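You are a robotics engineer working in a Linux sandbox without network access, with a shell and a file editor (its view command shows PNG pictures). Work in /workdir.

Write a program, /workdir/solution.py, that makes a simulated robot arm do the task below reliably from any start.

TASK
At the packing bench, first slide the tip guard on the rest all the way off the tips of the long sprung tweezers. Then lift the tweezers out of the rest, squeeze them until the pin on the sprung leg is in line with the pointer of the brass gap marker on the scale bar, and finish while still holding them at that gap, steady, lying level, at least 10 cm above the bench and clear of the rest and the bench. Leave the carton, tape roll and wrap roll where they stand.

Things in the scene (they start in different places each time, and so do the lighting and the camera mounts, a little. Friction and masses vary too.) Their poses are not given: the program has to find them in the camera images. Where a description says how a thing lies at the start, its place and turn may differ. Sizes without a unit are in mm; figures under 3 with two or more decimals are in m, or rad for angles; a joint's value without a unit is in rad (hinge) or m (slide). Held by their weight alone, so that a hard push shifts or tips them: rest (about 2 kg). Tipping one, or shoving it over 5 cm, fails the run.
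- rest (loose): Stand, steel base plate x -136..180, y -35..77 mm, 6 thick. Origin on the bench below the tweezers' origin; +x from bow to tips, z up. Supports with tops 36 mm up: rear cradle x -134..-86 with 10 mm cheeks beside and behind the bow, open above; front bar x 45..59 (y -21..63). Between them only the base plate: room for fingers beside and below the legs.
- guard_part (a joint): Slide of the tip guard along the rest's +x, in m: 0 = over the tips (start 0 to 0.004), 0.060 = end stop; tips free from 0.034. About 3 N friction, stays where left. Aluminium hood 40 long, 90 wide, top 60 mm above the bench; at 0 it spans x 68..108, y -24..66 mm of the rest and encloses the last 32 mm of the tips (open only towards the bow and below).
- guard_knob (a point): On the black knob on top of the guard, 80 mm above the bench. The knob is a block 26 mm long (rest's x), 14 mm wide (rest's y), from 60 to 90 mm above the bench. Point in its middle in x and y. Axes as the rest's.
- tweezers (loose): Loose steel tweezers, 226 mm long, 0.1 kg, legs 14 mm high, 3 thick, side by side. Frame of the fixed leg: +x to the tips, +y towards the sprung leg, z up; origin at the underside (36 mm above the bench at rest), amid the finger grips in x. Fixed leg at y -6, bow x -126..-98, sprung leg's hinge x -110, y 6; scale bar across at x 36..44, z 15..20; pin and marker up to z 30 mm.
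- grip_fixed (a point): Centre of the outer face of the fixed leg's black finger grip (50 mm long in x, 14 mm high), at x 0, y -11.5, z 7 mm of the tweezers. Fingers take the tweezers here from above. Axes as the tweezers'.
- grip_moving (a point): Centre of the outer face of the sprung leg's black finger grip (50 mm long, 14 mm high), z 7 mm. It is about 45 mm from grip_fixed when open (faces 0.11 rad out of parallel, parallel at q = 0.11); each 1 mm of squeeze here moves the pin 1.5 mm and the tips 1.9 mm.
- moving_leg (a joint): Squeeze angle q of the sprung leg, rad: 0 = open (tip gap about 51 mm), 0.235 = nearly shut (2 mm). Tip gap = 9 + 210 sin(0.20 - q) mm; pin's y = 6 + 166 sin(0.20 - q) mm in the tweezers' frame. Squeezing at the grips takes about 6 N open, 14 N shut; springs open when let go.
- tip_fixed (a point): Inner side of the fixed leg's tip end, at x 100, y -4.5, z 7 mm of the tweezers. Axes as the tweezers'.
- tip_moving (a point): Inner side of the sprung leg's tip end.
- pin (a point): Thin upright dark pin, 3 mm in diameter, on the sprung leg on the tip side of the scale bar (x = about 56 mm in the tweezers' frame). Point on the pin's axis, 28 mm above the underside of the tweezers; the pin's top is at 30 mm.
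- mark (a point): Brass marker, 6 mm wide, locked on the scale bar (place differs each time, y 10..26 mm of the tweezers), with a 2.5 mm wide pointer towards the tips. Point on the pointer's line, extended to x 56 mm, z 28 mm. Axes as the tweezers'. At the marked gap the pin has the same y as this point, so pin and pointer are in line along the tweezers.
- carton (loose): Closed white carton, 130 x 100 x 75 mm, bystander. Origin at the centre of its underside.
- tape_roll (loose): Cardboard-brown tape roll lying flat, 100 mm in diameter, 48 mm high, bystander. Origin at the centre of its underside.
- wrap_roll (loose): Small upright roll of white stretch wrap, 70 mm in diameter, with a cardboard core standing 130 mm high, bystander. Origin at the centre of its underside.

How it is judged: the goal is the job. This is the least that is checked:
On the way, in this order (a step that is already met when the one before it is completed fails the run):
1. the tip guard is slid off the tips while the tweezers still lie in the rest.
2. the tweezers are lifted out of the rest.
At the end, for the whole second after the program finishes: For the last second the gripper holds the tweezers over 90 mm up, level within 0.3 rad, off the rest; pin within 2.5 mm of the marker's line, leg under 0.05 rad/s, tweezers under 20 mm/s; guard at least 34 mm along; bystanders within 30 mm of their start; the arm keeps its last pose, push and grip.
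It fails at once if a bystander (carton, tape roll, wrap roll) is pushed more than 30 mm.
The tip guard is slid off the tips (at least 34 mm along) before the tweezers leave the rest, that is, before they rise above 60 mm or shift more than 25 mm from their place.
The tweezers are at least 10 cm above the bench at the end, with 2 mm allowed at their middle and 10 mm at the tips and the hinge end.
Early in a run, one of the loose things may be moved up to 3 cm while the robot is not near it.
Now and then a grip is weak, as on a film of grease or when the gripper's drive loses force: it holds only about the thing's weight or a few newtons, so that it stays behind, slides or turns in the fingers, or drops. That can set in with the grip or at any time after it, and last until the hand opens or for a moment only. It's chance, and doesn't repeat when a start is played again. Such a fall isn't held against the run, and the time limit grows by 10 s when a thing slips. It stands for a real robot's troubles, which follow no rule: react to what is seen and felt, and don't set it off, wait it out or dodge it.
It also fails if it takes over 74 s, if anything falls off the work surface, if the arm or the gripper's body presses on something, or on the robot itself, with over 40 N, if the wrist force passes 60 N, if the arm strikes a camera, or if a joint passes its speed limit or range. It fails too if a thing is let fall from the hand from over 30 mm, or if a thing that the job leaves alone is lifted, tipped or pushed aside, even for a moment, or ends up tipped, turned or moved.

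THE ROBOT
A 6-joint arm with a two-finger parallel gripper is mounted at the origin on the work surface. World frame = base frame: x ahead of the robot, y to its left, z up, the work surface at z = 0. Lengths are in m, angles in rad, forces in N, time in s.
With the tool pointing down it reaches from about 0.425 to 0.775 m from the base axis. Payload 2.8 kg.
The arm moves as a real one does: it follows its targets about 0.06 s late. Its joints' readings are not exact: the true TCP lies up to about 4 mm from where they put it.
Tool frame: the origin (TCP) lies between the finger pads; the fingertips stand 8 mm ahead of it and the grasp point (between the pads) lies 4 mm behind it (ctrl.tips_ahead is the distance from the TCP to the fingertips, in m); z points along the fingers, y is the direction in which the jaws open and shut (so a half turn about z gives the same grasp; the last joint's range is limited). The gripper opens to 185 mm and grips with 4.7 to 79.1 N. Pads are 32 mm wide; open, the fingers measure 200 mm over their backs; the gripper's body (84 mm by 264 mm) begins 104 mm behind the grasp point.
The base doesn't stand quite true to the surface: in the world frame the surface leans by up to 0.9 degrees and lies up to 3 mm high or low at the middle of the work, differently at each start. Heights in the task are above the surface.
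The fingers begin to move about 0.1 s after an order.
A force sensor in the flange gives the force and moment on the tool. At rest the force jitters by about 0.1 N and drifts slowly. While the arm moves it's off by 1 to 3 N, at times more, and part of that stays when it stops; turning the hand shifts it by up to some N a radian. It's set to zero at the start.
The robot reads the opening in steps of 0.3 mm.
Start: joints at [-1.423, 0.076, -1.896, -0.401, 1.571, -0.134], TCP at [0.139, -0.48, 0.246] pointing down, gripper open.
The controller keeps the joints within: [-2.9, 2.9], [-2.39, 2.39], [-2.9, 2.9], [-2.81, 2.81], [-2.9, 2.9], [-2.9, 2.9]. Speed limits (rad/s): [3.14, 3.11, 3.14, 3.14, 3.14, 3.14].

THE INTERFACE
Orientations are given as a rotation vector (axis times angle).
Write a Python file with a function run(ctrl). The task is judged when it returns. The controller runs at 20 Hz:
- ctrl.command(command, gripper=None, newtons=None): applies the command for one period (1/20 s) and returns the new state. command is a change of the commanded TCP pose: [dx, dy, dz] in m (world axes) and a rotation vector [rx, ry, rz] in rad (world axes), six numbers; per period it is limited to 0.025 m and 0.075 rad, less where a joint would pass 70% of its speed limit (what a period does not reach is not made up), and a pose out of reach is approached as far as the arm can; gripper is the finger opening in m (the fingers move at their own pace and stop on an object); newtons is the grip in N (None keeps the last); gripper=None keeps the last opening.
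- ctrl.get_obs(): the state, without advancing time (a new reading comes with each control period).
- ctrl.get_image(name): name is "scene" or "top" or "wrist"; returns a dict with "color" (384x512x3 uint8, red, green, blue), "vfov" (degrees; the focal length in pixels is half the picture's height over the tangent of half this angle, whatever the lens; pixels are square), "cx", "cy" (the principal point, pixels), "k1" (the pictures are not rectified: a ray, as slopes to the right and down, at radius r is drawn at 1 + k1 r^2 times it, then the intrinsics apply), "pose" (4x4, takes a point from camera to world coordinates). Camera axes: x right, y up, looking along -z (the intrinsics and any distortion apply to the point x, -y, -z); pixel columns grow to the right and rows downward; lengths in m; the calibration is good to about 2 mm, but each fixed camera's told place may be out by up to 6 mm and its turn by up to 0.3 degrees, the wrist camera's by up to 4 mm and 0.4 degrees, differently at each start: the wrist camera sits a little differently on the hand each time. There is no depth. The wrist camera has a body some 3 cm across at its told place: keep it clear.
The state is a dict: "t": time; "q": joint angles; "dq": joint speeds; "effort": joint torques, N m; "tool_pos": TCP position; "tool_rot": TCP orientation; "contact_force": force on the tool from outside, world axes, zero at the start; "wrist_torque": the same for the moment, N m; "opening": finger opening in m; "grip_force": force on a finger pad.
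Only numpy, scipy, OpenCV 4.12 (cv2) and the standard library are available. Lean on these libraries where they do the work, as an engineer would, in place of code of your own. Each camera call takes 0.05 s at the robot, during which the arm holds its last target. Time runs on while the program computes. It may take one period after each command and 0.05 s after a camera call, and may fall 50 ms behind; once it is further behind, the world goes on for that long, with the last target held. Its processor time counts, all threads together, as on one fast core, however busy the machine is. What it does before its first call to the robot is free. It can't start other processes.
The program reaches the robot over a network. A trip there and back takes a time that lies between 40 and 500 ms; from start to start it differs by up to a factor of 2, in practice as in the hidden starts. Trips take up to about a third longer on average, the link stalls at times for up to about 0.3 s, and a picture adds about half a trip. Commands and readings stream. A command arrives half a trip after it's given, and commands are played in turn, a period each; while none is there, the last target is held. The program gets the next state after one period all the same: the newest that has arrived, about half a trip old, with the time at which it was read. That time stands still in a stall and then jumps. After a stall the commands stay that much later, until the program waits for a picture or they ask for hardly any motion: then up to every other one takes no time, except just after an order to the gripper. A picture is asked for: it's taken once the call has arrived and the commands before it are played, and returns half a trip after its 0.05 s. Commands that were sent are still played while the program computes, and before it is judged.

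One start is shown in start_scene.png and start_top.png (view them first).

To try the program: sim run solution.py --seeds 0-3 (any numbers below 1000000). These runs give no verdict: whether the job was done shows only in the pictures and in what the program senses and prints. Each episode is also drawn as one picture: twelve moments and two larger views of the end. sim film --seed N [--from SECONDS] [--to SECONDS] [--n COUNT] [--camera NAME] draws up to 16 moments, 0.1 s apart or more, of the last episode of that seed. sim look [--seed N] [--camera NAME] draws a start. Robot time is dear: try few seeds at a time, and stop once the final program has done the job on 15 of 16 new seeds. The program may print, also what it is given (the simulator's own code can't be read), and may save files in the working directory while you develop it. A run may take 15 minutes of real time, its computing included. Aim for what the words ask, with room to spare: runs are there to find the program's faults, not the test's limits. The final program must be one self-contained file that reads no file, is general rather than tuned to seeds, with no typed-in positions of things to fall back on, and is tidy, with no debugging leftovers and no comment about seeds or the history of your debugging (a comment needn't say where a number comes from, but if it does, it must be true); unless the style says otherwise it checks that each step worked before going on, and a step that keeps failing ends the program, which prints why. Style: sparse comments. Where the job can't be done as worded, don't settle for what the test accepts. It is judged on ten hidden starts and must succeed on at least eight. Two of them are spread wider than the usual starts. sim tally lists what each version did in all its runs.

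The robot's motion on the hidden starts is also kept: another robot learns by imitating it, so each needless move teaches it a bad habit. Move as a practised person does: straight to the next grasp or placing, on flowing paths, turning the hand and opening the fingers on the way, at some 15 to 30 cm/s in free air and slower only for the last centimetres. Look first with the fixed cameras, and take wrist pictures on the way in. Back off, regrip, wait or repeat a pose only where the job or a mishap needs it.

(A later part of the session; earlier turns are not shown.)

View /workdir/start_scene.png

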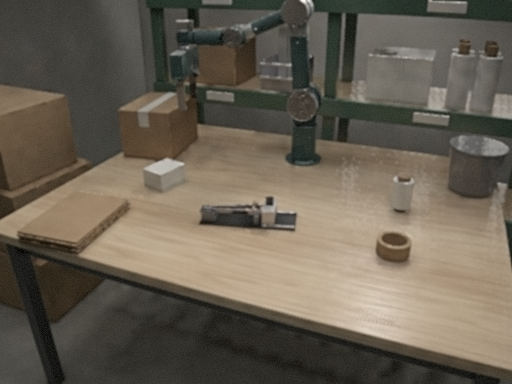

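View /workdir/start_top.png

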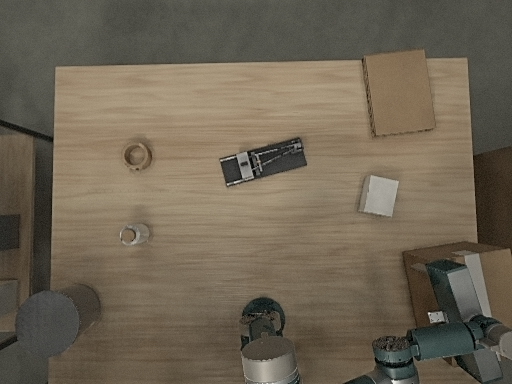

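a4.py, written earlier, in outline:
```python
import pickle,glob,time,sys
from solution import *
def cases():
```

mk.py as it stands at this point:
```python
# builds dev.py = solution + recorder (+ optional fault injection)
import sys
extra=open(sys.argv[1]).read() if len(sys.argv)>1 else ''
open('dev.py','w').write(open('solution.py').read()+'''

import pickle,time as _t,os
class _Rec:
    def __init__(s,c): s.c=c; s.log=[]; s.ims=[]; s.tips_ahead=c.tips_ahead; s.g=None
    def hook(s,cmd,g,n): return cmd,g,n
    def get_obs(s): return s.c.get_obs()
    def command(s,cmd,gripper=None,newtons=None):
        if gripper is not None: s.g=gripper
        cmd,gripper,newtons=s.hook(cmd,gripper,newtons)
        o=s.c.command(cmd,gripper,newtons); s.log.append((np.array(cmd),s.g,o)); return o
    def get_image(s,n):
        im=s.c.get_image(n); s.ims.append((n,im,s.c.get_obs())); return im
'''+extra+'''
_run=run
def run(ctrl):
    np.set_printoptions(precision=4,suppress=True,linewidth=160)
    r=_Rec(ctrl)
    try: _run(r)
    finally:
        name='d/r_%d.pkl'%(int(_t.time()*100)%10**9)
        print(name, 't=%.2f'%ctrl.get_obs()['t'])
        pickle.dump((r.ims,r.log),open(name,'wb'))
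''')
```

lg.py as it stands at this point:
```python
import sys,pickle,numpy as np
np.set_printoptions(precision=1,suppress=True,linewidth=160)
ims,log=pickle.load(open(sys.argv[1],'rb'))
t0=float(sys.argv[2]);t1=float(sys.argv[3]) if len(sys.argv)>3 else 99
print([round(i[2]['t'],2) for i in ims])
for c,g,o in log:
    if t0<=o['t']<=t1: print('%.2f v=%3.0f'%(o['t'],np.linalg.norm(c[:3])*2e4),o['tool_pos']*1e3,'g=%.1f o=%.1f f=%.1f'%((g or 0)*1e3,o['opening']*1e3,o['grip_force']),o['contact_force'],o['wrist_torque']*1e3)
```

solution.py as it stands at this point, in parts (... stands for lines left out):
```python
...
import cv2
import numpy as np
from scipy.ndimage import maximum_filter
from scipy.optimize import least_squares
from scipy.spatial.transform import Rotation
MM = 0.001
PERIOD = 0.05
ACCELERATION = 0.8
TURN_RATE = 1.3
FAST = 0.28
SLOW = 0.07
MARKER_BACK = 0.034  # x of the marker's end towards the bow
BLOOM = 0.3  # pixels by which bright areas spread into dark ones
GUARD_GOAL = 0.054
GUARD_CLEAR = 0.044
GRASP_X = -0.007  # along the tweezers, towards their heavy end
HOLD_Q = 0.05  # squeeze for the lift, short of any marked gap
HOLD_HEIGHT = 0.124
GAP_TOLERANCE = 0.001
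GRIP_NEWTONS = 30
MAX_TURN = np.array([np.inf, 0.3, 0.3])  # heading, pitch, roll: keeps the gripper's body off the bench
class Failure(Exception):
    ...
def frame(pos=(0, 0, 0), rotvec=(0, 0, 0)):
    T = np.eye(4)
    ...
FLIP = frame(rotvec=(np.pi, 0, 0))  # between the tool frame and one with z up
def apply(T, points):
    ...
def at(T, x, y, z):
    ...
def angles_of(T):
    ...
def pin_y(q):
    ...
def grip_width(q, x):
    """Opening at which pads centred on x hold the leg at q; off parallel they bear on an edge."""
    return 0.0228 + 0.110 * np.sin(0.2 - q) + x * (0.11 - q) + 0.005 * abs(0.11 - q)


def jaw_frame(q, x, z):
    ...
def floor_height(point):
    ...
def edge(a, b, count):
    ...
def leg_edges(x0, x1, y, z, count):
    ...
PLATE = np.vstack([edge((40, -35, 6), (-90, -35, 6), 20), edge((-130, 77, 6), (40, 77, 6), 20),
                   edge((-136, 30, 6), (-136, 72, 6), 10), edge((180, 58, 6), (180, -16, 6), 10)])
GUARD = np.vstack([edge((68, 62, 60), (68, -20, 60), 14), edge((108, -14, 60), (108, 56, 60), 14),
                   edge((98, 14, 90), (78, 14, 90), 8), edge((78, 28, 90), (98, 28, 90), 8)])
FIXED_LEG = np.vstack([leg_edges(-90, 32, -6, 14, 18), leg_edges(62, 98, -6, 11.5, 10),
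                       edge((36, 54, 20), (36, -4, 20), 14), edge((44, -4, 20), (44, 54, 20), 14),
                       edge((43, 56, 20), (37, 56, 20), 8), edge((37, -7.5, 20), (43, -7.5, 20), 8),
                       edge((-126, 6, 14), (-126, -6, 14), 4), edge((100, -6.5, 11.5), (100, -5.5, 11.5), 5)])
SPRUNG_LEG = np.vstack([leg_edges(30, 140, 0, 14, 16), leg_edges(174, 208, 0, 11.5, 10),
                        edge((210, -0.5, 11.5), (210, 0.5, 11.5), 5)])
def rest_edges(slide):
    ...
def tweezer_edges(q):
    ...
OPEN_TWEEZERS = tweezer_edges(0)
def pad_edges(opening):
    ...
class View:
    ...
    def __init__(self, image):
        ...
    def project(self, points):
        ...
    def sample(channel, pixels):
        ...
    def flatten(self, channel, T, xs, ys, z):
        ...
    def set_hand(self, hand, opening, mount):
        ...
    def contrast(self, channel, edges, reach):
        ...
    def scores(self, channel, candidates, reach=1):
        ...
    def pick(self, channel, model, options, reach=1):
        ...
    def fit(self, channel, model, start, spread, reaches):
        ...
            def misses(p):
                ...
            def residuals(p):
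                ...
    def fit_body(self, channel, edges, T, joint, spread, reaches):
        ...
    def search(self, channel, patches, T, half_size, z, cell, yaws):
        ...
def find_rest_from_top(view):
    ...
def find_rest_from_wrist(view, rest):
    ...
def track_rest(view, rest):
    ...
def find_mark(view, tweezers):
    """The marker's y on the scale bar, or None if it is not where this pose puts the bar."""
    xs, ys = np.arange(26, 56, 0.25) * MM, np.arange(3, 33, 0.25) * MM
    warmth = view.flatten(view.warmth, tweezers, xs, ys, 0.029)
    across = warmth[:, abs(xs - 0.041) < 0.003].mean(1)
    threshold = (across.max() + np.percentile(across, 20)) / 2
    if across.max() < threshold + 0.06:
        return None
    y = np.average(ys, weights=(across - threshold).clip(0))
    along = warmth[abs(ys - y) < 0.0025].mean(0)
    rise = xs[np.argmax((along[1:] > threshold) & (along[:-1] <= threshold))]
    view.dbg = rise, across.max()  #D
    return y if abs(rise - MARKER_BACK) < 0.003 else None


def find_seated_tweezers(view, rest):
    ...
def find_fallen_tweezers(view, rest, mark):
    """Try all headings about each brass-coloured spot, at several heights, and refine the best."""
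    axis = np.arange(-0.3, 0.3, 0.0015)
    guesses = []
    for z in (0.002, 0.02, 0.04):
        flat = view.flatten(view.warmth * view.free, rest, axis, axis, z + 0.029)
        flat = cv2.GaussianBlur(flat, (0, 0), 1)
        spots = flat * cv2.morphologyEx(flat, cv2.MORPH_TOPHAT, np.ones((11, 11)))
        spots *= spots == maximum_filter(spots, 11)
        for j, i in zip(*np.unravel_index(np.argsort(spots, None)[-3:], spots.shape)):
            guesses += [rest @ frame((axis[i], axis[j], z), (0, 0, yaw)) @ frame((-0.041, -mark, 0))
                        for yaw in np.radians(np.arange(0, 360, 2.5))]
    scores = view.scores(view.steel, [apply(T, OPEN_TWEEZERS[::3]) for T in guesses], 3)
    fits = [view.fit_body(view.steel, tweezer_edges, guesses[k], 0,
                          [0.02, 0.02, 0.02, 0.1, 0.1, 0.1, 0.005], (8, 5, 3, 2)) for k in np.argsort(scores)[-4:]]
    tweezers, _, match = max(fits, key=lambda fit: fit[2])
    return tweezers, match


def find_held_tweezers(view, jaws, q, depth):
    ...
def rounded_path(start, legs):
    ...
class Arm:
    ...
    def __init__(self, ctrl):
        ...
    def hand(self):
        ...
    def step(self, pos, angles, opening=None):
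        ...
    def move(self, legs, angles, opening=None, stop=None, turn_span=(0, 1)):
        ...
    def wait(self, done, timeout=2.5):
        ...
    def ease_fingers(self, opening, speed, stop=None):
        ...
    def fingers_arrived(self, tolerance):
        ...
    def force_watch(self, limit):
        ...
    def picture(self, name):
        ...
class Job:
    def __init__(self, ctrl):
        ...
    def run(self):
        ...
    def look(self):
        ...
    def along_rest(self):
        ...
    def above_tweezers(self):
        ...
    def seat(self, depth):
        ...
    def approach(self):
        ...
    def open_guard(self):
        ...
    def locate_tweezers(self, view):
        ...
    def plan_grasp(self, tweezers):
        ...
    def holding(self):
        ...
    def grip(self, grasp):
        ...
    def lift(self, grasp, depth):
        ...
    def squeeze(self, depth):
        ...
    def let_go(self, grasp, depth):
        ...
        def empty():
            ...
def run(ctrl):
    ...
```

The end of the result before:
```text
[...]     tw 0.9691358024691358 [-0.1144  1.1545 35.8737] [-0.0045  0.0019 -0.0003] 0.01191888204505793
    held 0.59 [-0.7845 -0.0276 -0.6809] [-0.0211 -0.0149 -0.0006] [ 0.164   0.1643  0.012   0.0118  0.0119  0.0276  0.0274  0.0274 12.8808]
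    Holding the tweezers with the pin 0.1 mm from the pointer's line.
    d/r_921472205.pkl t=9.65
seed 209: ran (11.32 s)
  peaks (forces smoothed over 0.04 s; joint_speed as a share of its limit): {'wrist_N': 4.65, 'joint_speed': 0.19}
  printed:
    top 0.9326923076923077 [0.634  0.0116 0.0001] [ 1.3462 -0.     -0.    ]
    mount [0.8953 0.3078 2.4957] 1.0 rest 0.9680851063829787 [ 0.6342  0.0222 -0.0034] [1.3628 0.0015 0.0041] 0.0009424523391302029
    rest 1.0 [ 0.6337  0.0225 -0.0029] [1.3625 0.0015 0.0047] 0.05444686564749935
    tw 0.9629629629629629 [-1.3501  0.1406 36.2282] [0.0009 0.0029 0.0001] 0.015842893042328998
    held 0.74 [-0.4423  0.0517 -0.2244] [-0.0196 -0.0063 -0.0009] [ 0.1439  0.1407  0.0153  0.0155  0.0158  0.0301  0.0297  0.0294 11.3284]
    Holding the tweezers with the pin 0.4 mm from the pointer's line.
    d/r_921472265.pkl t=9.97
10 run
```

```bash
cd /workdir; cat > a8.py <<'E'
from a4 import *
lo=sys.argv[1]
out=[]
for f,k,v,hand,o in cases():
    if o['grip_force']<5 or f<lo: continue
    ims=[i for i in pickle.load(open(f,'rb'))[0] if i[0]=='wrist']
    qs=np.linspace(0,.23,500);q=qs[abs(grip_width(qs,GRASP_X)+.0003-o['opening']).argmin()]
    T,q2,ma=find_held_tweezers(v,hand@FLIP,q,-.001); y=find_mark(v,T) or .015
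    xs=np.arange(68,32,-.07)*MM; ys=y+np.arange(10,-10,-.07)*MM
    X,Y=np.meshgrid(xs,ys,indexing='ij');uv=v.project(apply(T,np.dstack([X,Y,0*X+.030]))).astype(np.float32)
    c=cv2.remap(ims[k][1]['color'][...,::-1],uv,None,cv2.INTER_CUBIC);c=(c*(220/np.percentile(c,99))).clip(0,255).astype(np.uint8).copy()
    for d in(-2.5,0,2.5):
        u=int((10-d)/.07)
        for r0,r1 in((60,110),(480,514)): cv2.line(c,(u,r0),(u,r1),(0,255,0) if d==0 else (0,0,255),1)
    cv2.putText(c,'%s y%.0f v%.1f o%.1f'%(f[-9:-4],y*1e3,(pin_y(q2)-y)*1e3,(pin_y(q)-y)*1e3),(3,20),0,.6,(0,255,255),2)
    out.append(c)
out+=[out[0]*0]*(-len(out)%7)
cv2.imwrite('d/m.png',np.vstack([np.hstack(out[i:i+7]) for i in range(0,len(out),7)]))
E
python3 a8.py d/r_921454
```

View /workdir/d/m.png

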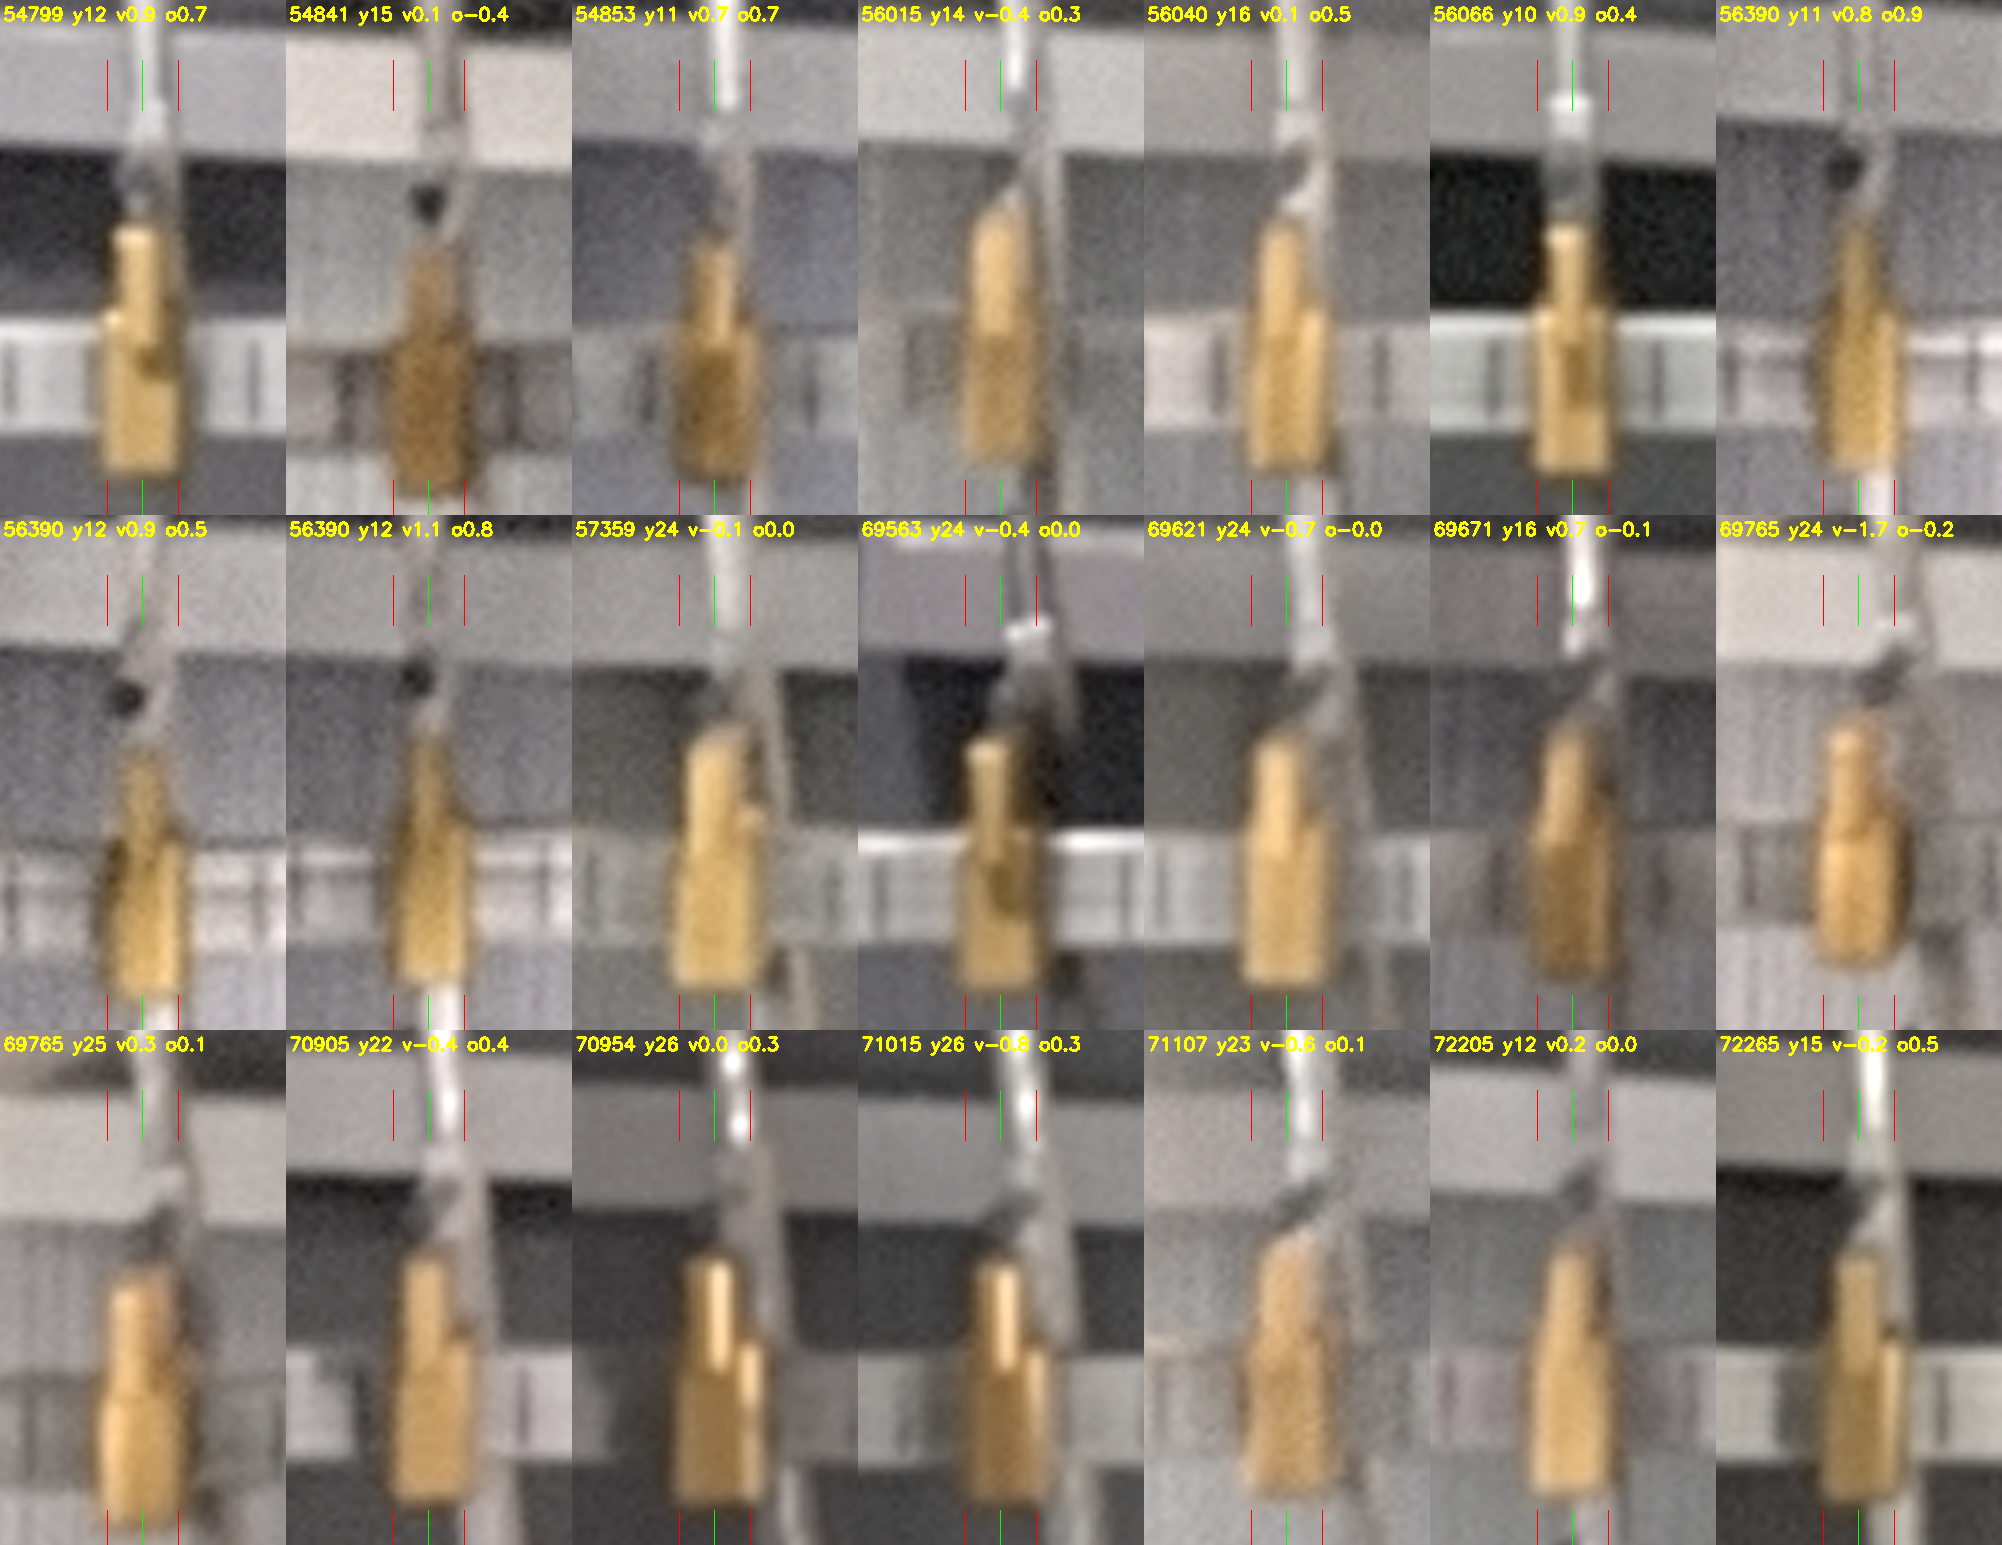

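```bash
cd /workdir; python3 - <<'E'
s=open('solution.py').read()
def rep(a,b):
    global s
    assert s.count(a)==1,a
    s=s.replace(a,b)
rep("0.0228 + 0.110 * np.sin(0.2 - q) + x * (0.11 - q) + 0.005 * abs(0.11 - q)","0.0231 + 0.110 * np.sin(0.2 - q) + x * (0.11 - q) + 0.012 * np.maximum(0.11 - q, 0)")
rep("hold the leg at q; off parallel they bear on an edge.","hold the leg at q; splayed grips bear on the pads' front edges.")
rep("tweezers, xs, ys, 0.029)","tweezers, xs, ys, 0.026)")
rep("z + 0.029)","z + 0.026)")
open('solution.py','w').write(s)
E
cat > inj2.py <<'E'
import json
_plan=json.load(open('plan.json')); _m=_plan.pop(0); json.dump(_plan,open('plan.json','w')); print(_m)
_top=find_rest_from_top
def find_rest_from_top(v):
    T,m=_top(v); o=_m.get('off',[0,0,0]); return T@frame((o[0],o[1],0),(0,0,o[2])),m
_first=[1,1]
_pg=Job.plan_grasp
def _plan_grasp(self,t):
    g,d=_pg(self,t)
    if _first[0] and 'pitch' in _m: _first[0]=0; g=g@frame((0,0,0.002),(0,_m['pitch'],0))
    return g,d
Job.plan_grasp=_plan_grasp
_sq=Job.squeeze
def _squeeze(self,d):
    if _first[1] and 'drop' in _m:
        _first[1]=0; a=self.arm; x,y,yaw=_m['drop']
        a.move([(a.pos+self.rest[:3,:3]@[x,y,0],0.2,0)],a.angles+[yaw,0,0]); a.ease_fingers(0.055,0.1); a.wait(lambda:False,0.5)
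        return 'dropped'
    return _sq(self,d)
Job.squeeze=_squeeze
_lg=Job.let_go
def _let_go(self,g,d):
    if 'pitch' in _m and not _first[0]: g=g@frame((0,0,-0.002),(0,-_m.pop('pitch'),0))
    return _lg(self,g,d)
Job.let_go=_let_go
E
echo '[{"off":[0.0,0.032,0.1],"pitch":0.35},{"off":[-0.032,0.0,-0.1],"pitch":-0.25},{"off":[0.032,-0.005,0],"drop":[0,-0.085,-0.3]},{"off":[0,-0.032,0],"drop":[0.005,0.014,0.05]}]' > plan.json; python3 mk.py inj2.py; for s in 300 301 302 303; do sim run dev.py --seeds $s; done
```

```text
seed 300: ran (17.18 s)
  peaks (forces smoothed over 0.04 s; joint_speed as a share of its limit): {'wrist_N': 4.74, 'joint_speed': 0.4}
  printed:
    {'off': [0.0, 0.032, 0.1], 'pitch': 0.35}
    top 1.0 [0.5008 0.0873 0.0002] [ 1.9254 -0.     -0.    ]
    mount [ 2.3014 -1.6971 -0.3512] 0.9 rest 0.989247311827957 [ 0.535   0.0989 -0.0006] [ 1.8372  0.0025 -0.0075] 0.0022962858805777465
    rest 1.0 [ 0.5345  0.1    -0.0007] [ 1.8368  0.0026 -0.0077] 0.05413836974473819
    tw 0.9691358024691358 [-0.4225  1.109  35.068 ] [-0.0022  0.0031 -0.0002] 0.018374528187479863
    held 0.34 [-0.8446  0.095  -1.7376] [-0.053  -0.0307  0.0003] [ 0.1243  0.1254  0.0186  0.      0.0184  0.0316  0.0314  0.0315 10.4839]
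    Taking the tweezers again: they slid or turned in the fingers
    tw 0.9753086419753086 [ 1.2304 -0.758  35.1335] [-0.031   0.0041 -0.0005] 0.01844940813797836
    held 0.71 [-0.2951 -0.5686 -2.3816] [-0.0204 -0.0257 -0.001 ] [ 0.1207  0.1254  0.0192  0.0186  0.0184  0.0316  0.0314  0.0319 10.6571]
    Holding the tweezers with the pin 0.7 mm from the pointer's line.
    d/r_921478991.pkl t=15.84
seed 300 drawn, picture: /workdir/pics/film_33_300.png
1 run
seed 301: ran (14.06 s)
  peaks (forces smoothed over 0.04 s; joint_speed as a share of its limit): {'wrist_N': 10.56, 'joint_speed': 0.3}
  printed:
    {'off': [-0.032, 0.0, -0.1], 'pitch': -0.25}
    top 1.0 [ 0.6143 -0.1198  0.0002] [ 2.2614 -0.      0.    ]
    mount [ 2.0691  0.3911 -0.5809] 1.0 rest 0.7647058823529411 [ 0.5905 -0.0855 -0.0059] [2.3757 0.0004 0.0041] -0.0003761612989147593
    rest 0.84375 [ 0.5555 -0.0526 -0.0049] [2.3741 0.0005 0.0049] 0.005679056711740419
    rest 0.859375 [ 0.5218 -0.0183 -0.0046] [2.3614 0.0007 0.0062] 0.0035151406074110216
    rest 0.84375 [ 0.4889  0.0166 -0.0043] [2.3513 0.0009 0.0071] 0.003629779672056849
    Stopped: the guard does not slide off the tips
    d/r_921480853.pkl t=12.70
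seed 301 drawn, picture: /workdir/pics/film_34_301.png
1 run
seed 302: ran (15.6 s, 0.68 s of it while the program computed)
  peaks (forces smoothed over 0.04 s; joint_speed as a share of its limit): {'wrist_N': 4.75, 'joint_speed': 0.36}
  printed:
    {'off': [0.032, -0.005, 0], 'drop': [0, -0.085, -0.3]}
    top 0.9711538461538461 [ 0.6283 -0.071   0.0001] [ 1.3627  0.     -0.    ]
    mount [ 4.9036  0.0376 -0.4636] 1.0 rest 0.8555555555555555 [ 0.6141 -0.0966 -0.001 ] [ 1.3764  0.0012 -0.0054] 0.0031848204989246348
    rest 0.9166666666666666 [ 0.614  -0.0949 -0.0005] [ 1.3748  0.0013 -0.0055] 0.05364623158591055
    tw 0.9444444444444444 [-2.8073  0.1476 35.2028] [-0.006   0.0026 -0.0006] 0.02554352330037114
    Taking the tweezers again: dropped
    tw 0.9455782312925171 [ -0.7906 -84.2445  -6.1451] [-0.2233 -0.0034 -0.0858] None
    tw 0.38613861386138615 [128.9895 -43.4686  38.0679] [ 0.0044 -0.0396 -0.0012] None
    tw 0.9337349397590361 [ -0.511  -85.3231  -6.005 ] [-0.2156 -0.029  -0.1105] None
    Stopped: the tweezers are not to be seen lying upright
    d/r_921482880.pkl t=14.26
seed 302 drawn, picture: /workdir/pics/film_35_302.png
1 run
seed 303: ran (16.45 s, 0.23 s of it while the program computed)
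  peaks (forces smoothed over 0.04 s; joint_speed as a share of its limit): {'wrist_N': 4.56, 'joint_speed': 0.47}
  printed:
    {'off': [0, -0.032, 0], 'drop': [0.005, 0.014, 0.05]}
    top 1.0 [ 0.5748 -0.0322  0.0001] [ 1.4464 -0.     -0.    ]
    mount [-0.9661 -1.7846 -0.048 ] 1.0 rest 1.0 [ 0.5414 -0.0241 -0.006 ] [ 1.4567  0.0006 -0.0003] 0.0008406803555278203
    rest 1.0 [ 0.5411 -0.0237 -0.0045] [1.4576 0.0008 0.    ] 0.05482743458967265
    tw 0.9135802469135802 [ 0.8881 -0.8866 35.8226] [ 0.001   0.0044 -0.0016] 0.01476470332607215
    Taking the tweezers again: dropped
    tw 0.9320987654320988 [ 9.0491 12.4995 37.2434] [ 0.1021  0.01   -0.0661] 0.014078005675028291
    held 0.66 [-0.8366 -1.0564  1.3021] [-0.0251 -0.0134  0.0029] [ 0.1499  0.1472  0.0143  0.0141  0.0148  0.0295  0.0292  0.0289 12.5517]
    Holding the tweezers with the pin 0.1 mm from the pointer's line.
    d/r_921485045.pkl t=15.09
seed 303 drawn, picture: /workdir/pics/film_36_303.png
1 run
```

```bash
cd /workdir; python3 lg.py d/r_921480853.pkl 4.2 6.6; sim film --seed 301 --from 4.3 --to 6.6 --n 12 --camera wrist
```

```text
[0.17, 3.55, 6.48, 9.57, 12.7]
4.20 v= 77 [548.1 -73.  113.6] g=3.0 o=48.2 f=0.0 [ 3.7  5.2 -0.6] [ 98.4 132.9 -42.3]
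4.25 v= 70 [545.6 -70.7 105.1] g=3.0 o=39.0 f=0.0 [ 4.3  4.2 -0.2] [ 79.6 117.5 -59.5]
4.30 v= 69 [544.6 -69.8  98.4] g=3.0 o=29.5 f=0.0 [ 4.   3.7 -0.9] [ 40.1  98.7 -55.4]
4.35 v= 67 [544.6 -69.8  93.6] g=3.0 o=20.0 f=0.0 [ 4.2  3.2 -0.6] [-12.9  69.5 -47.8]
4.40 v= 64 [545.1 -70.   90.1] g=3.0 o=10.7 f=0.0 [4.  3.8 0.8] [-24.   39.4 -54.5]
4.45 v= 59 [545.6 -70.1  87.1] g=3.0 o=5.8 f=0.0 [4.9 3.4 0.8] [-24.2  -1.  -55.3]
4.50 v= 53 [545.2 -69.9  84.1] g=3.0 o=4.0 f=0.0 [5.3 3.  1.5] [-50.8 -15.9 -43.1]
4.55 v= 50 [543.4 -68.6  81.1] g=3.0 o=3.4 f=0.0 [6.9 1.8 0.4] [-52.2 -13.3 -32.4]
4.60 v= 50 [540.5 -66.5  78.9] g=3.0 o=3.1 f=0.0 [5.4 2.5 0.6] [-12.1 -16.4 -33.4]
4.65 v= 52 [537.3 -64.2  76.9] g=3.0 o=3.1 f=0.0 [4.4 3.1 0.1] [  2.3  73.8 -33.1]
4.70 v= 65 [534.9 -62.   76.4] g=3.0 o=3.1 f=0.0 [ 4.   3.2 -1.1] [  9.9  57.2 -42.2]
4.75 v= 81 [533.3 -60.3  76.8] g=3.0 o=3.1 f=1.7 [ 7.2  2.7 -2.8] [-327.7 -533.2  -23.5]
4.79 v= 96 [532.2 -59.   77.4] g=3.0 o=3.1 f=1.5 [ 6.5 -0.4 -2.7] [-628.5 -469.2  -28.3]
4.85 v=100 [530.3 -56.9  78. ] g=3.0 o=3.1 f=1.6 [ 6.   1.3 -2.9] [-694.7 -488.   -37.5]
4.90 v=100 [528.  -54.7  78.3] g=3.0 o=3.1 f=1.6 [ 7.2  0.2 -2.5] [-746.1 -468.6  -17.1]
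4.95 v=100 [524.9 -51.7  78.3] g=3.0 o=3.1 f=1.6 [ 6.5 -0.8 -1.2] [-771.3 -382.9   -8.5]
5.00 v=100 [521.5 -48.4  78.3] g=3.0 o=3.1 f=1.6 [ 5.4 -0.  -0.2] [-846.4 -234.1   15.4]
5.05 v=100 [517.8 -44.8  78.3] g=3.0 o=3.1 f=1.6 [ 4.9 -0.4  1.8] [-921.4 -109.    -4.5]
5.10 v= 98 [514.2 -41.2  78.3] g=3.0 o=3.1 f=1.6 [5.6 0.2 2.4] [-848.6 -156.4   21.8]
5.15 v= 81 [510.7 -37.6  78.2] g=3.0 o=3.1 f=1.6 [ 6.  -1.1  1. ] [-771.  -230.3    0.7]
5.20 v= 56 [507.1 -34.   78. ] g=3.0 o=3.1 f=1.6 [ 6.9 -0.3  1.6] [-680.7 -309.5   -9.5]
5.25 v= 25 [503.6 -30.5  77.7] g=3.0 o=3.1 f=1.6 [ 6.6 -1.   1.8] [-578.4 -386.3    0.6]
5.29 v=  8 [500.7 -27.7  77.4] g=3.0 o=3.1 f=1.6 [7.4 0.4 3.4] [-469.5 -438.5  -20.8]
5.35 v=  7 [497.2 -24.4  77. ] g=72.0 o=3.1 f=1.5 [6.1 1.5 3.1] [-366.7 -467.9  -45.9]
5.40 v= 27 [495.3 -22.7  76.7] g=72.0 o=3.1 f=1.5 [6.8 2.  3.5] [-308.7 -460.7  -40.6]
5.45 v= 60 [494.5 -22.   76.6] g=72.0 o=3.1 f=1.5 [6.4 1.8 3.9] [-391.2 -409.2  -36.8]
5.50 v=100 [494.5 -21.9  76.5] g=72.0 o=3.1 f=1.4 [6.7 1.3 3.2] [-420.9 -379.3  -40.3]
5.55 v=140 [494.4 -21.9  76.5] g=72.0 o=4.3 f=1.5 [ 6.5  1.7 -0.3] [-374.  -532.6  -39.4]
5.59 v=180 [494.7 -22.   76.6] g=72.0 o=9.2 f=0.0 [3.3 4.5 0.2] [ 72.5  96.  -38.5]
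5.65 v=220 [496.7 -23.8  77.2] g=72.0 o=19.0 f=0.0 [ 3.1  4.6 -0.4] [108.9 145.9 -51.9]
5.70 v=253 [500.8 -27.3  78.6] g=72.0 o=27.9 f=0.0 [ 3.3  4.1 -0.1] [ 61.2 100.9 -63. ]
5.75 v=273 [506.5 -31.9  80.9] g=72.0 o=37.1 f=0.0 [ 4.4  3.3 -2.4] [ 61.2  81.8 -42.2]
5.80 v=277 [513.6 -37.4  84.4] g=72.0 o=46.7 f=0.0 [ 3.5  2.6 -1.9] [ 63.9 102.7 -56. ]
5.85 v=262 [522.2 -43.9  89. ] g=72.0 o=55.9 f=0.0 [ 3.7  3.8 -0.2] [ 50.1  74.5 -51. ]
5.90 v=234 [532.  -51.2  94.4] g=72.0 o=65.1 f=0.0 [ 4.4  4.8 -1.1] [ 40.9  52.7 -63.9]
5.95 v=195 [542.6 -59.  100.2] g=72.0 o=69.7 f=0.0 [ 3.1  4.  -1.9] [ 10.3  19.3 -70.8]
6.00 v=154 [553.1 -66.9 106.1] g=72.0 o=71.2 f=0.0 [4.5 3.6 0.7] [-17.1 -18.9 -68.2]
6.05 v=110 [563.  -74.2 111.5] g=72.0 o=71.8 f=0.0 [ 5.9  2.7 -0.1] [-42.5 -58.  -69.6]
6.10 v= 71 [571.6 -80.7 116.1] g=72.0 o=71.8 f=0.0 [4.7 2.9 1.5] [-53.7 -65.6 -53.9]
6.15 v= 39 [578.6 -86.  119.8] g=72.0 o=71.8 f=0.0 [5.1 3.9 0.2] [-56.8 -67.  -66.5]
6.20 v= 18 [583.8 -90.  122.6] g=72.0 o=71.8 f=0.0 [5.2 3.9 0.6] [-54.8 -81.  -54.6]
6.24 v=  5 [586.9 -92.4 124.1] g=72.0 o=72.1 f=0.0 [5.5 3.7 0.6] [-60.2 -60.2 -71. ]
6.53 v= 11 [589.9 -96.2 124.7] g=3.0 o=72.1 f=0.0 [ 4.   3.7 -0.6] [  2.7  13.2 -58.3]
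6.58 v= 27 [589.8 -96.4 124.6] g=3.0 o=72.1 f=0.0 [ 3.9  3.9 -0.7] [  7.9  29.3 -63.5]
picture: /workdir/pics/part_1_301.png
```

View /workdir/pics/part_1_301.png

```bash
cd /workdir; cat > a9.py <<'E'
import pickle,glob,numpy as np
from solution import *
np.set_printoptions(precision=1,suppress=True,linewidth=200)
for f in sorted(glob.glob('d/r_*.pkl'))[2:]:
    ims,log=pickle.load(open(f,'rb'))
    L=[o for c,g,o in log if ims[1][2]['t']<o['t']<ims[2][2]['t']]
    c=[o for o in L if o['grip_force']>1 and o['opening']<.004]
    if not c: print(f,'none'); continue
    R=(frame(rotvec=c[0]['tool_rot'])@FLIP)[:3,:3]
    base=ims[2][2]['contact_force']
    F=np.array([(o['contact_force']-base)@R for o in c])
    print(f[-9:-4],'push %.1f lat %.1f'%(-np.median(F[:,0]),np.median(F[:,1])),'pad %.1f'%np.median([o['grip_force'] for o in c]),F[:14,2])
E
python3 a9.py
```

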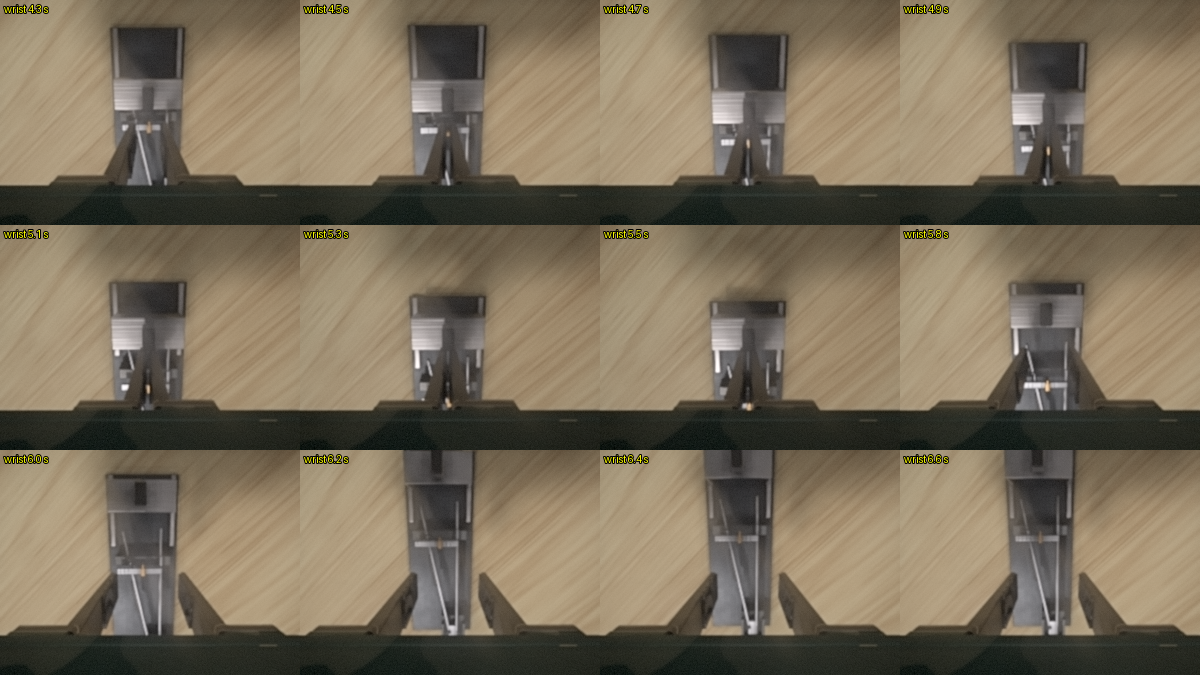

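```text
16239 push 3.8 lat 0.4 pad 1.6 [-1.7 -1.4 -0.8  0.2  1.4  1.7  3.1  2.3  1.4  1.6  2.3  2.4  1.6  1.6]
16305 push 3.6 lat 0.3 pad 1.6 [ 0.1 -1.4  1.2  1.8  2.3  1.8  1.7  1.6  2.9  2.8  3.8  3.9  2.9  2.2]
16320 push 3.6 lat 0.6 pad 1.6 [-0.2  0.5  1.5  3.   4.   2.6  1.5  1.4  1.2  0.1  2.7  1.5  1.7  2.3]
21673 push 4.1 lat 1.0 pad 1.6 [-2.2 -1.  -0.2  0.6  0.3  0.9  2.2  2.3  2.9  3.   2.5  2.4  2.3  2.8]
24158 push 4.6 lat 0.7 pad 1.6 [ 0.  -0.9  1.1  0.7  1.3  2.7  1.9  1.9  2.5  2.6  2.6  2.2  1.3  1.8]
25566 push 4.2 lat 0.4 pad 1.6 [0.1 2.1 3.3 3.4 4.  3.2 3.8 3.5 3.3 2.9 3.1 2.6 2.8 2.9]
47884 push 4.1 lat 1.5 pad 1.6 [-2.5 -0.7  0.3  1.3  0.9  1.4  3.1  2.2  4.   3.2  2.   2.5  2.4  2.4]
49800 push 4.4 lat 0.1 pad 1.6 [-1.7  0.4  1.8  1.   2.1  1.8  2.2  3.3  2.   1.7  2.   2.1  1.7  1. ]
52679 push 3.8 lat 0.4 pad 1.6 [-2.7 -3.  -2.6 -2.8  0.1  0.6  1.9  2.1  3.2  4.1  3.7  3.8  3.8  3.8]
54799 push 4.6 lat 0.4 pad 1.6 [1.4 3.  3.9 2.9 3.1 2.5 2.3 4.1 2.6 3.1 2.5 3.3 2.2 3. ]
54841 push 4.0 lat 1.0 pad 1.6 [-1.5 -2.4 -3.6 -3.2 -4.1 -2.  -1.1  0.4  1.   3.4  2.7  2.8  2.9  3.1]
54853 push 4.5 lat 0.6 pad 1.6 [-3.1 -2.8 -2.7 -2.9 -0.7 -0.4  1.8  1.9  2.   3.   3.3  3.   4.1  3.8]
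56015 push 3.8 lat 0.7 pad 1.6 [-3.7 -3.2 -3.3 -1.   0.7  0.9  1.5  1.7  2.2  2.7  2.8  2.5  2.6  3. ]
56040 push 3.5 lat 1.3 pad 1.6 [-2.3 -1.4 -1.2  0.5  0.2  0.5  1.5  1.9  3.5  2.8  3.8  3.   2.5  3.4]
56066 push 4.2 lat 0.6 pad 1.6 [1.5 2.6 2.9 2.8 3.2 2.  2.8 1.8 3.5 2.7 2.5 2.4 1.2 1.2]
56390 push 4.2 lat 0.5 pad 1.6 [-2.3 -3.4 -3.8 -3.3 -1.   1.9  2.9  4.2  4.3  4.5  3.6  3.3  3.4  3.5]
57359 push 4.8 lat 1.8 pad 1.6 [-2.7 -1.7 -1.1  0.   0.8  0.9  1.6  2.6  3.1  4.1  4.2  4.2  3.9  3. ]
69563 push 3.7 lat 1.6 pad 1.6 [ 2.4  3.5  3.2  3.4  4.2  4.2  3.7  2.8  0.6 -1.6  3.4  3.7  3.4  3. ]
69621 push 4.7 lat -0.1 pad 1.6 [ 0.9 -2.1 -1.1  1.   2.   2.4  2.5  3.4  3.6  3.4  2.6  2.5  3.4  2.7]
69671 push 4.2 lat 1.5 pad 1.6 [-0.2 -1.8 -0.5 -0.9  0.2  0.9  1.9  2.1  2.1  3.4  3.5  4.3  4.   3. ]
69765 push 3.2 lat -0.9 pad 1.6 [2.6 4.5 3.8 4.1 4.2 3.2 4.1 3.  3.7 3.6 3.5 3.8 4.1 3.9]
70905 push 3.8 lat 0.3 pad 1.6 [-0.6  1.6  3.   3.1  3.   2.8  4.2  3.9  3.8  1.7  2.2  3.   2.6  2. ]
70954 push 3.4 lat 1.4 pad 1.6 [-0.7  0.   0.5  0.6  2.2  2.6  2.   3.9  4.3  3.8  3.2  3.2  3.2  2.9]
71015 push 3.4 lat 1.4 pad 1.6 [-0.4 -1.4 -0.6  0.3 -0.2  0.9  2.1  1.5  3.2  2.6  3.5  3.6  3.8  3.1]
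71107 push 4.2 lat -1.2 pad 1.6 [ 0.3 -1.2 -1.6 -1.7  1.4  2.5  3.   2.6  3.   2.9  2.4  2.3  1.9  1.3]
72205 push 3.8 lat -0.3 pad 1.6 [0.8 3.  2.5 2.2 3.2 3.7 3.7 4.  3.2 3.9 3.  2.6 3.  3.7]
72265 push 4.2 lat 1.4 pad 1.6 [-2.3 -1.5 -0.3  1.4  0.4  2.   0.7  2.5  2.8  2.8  3.3  3.7  2.9  2.8]
78991 push 3.7 lat -1.2 pad 1.6 [-0.2 -1.7 -1.6 -2.3 -0.4  2.8  3.5  3.   3.   3.8  3.   2.4  2.2  0.8]
80853 push 3.8 lat 0.4 pad 1.6 [-2.6 -2.5 -2.6 -2.2 -1.   0.   2.1  2.6  1.2  1.9  2.   3.6  3.4  3.7]
82880 push 3.7 lat 0.4 pad 1.6 [1.8 0.1 1.2 0.5 1.4 2.2 3.1 3.  1.8 2.9 3.3 2.4 2.6 2.3]
85045 push 4.6 lat 0.3 pad 1.6 [ 0.5 -1.7 -0.2 -0.6  1.   1.3  1.3  2.5  2.4  2.5  2.9  3.   2.7  2.4]
```

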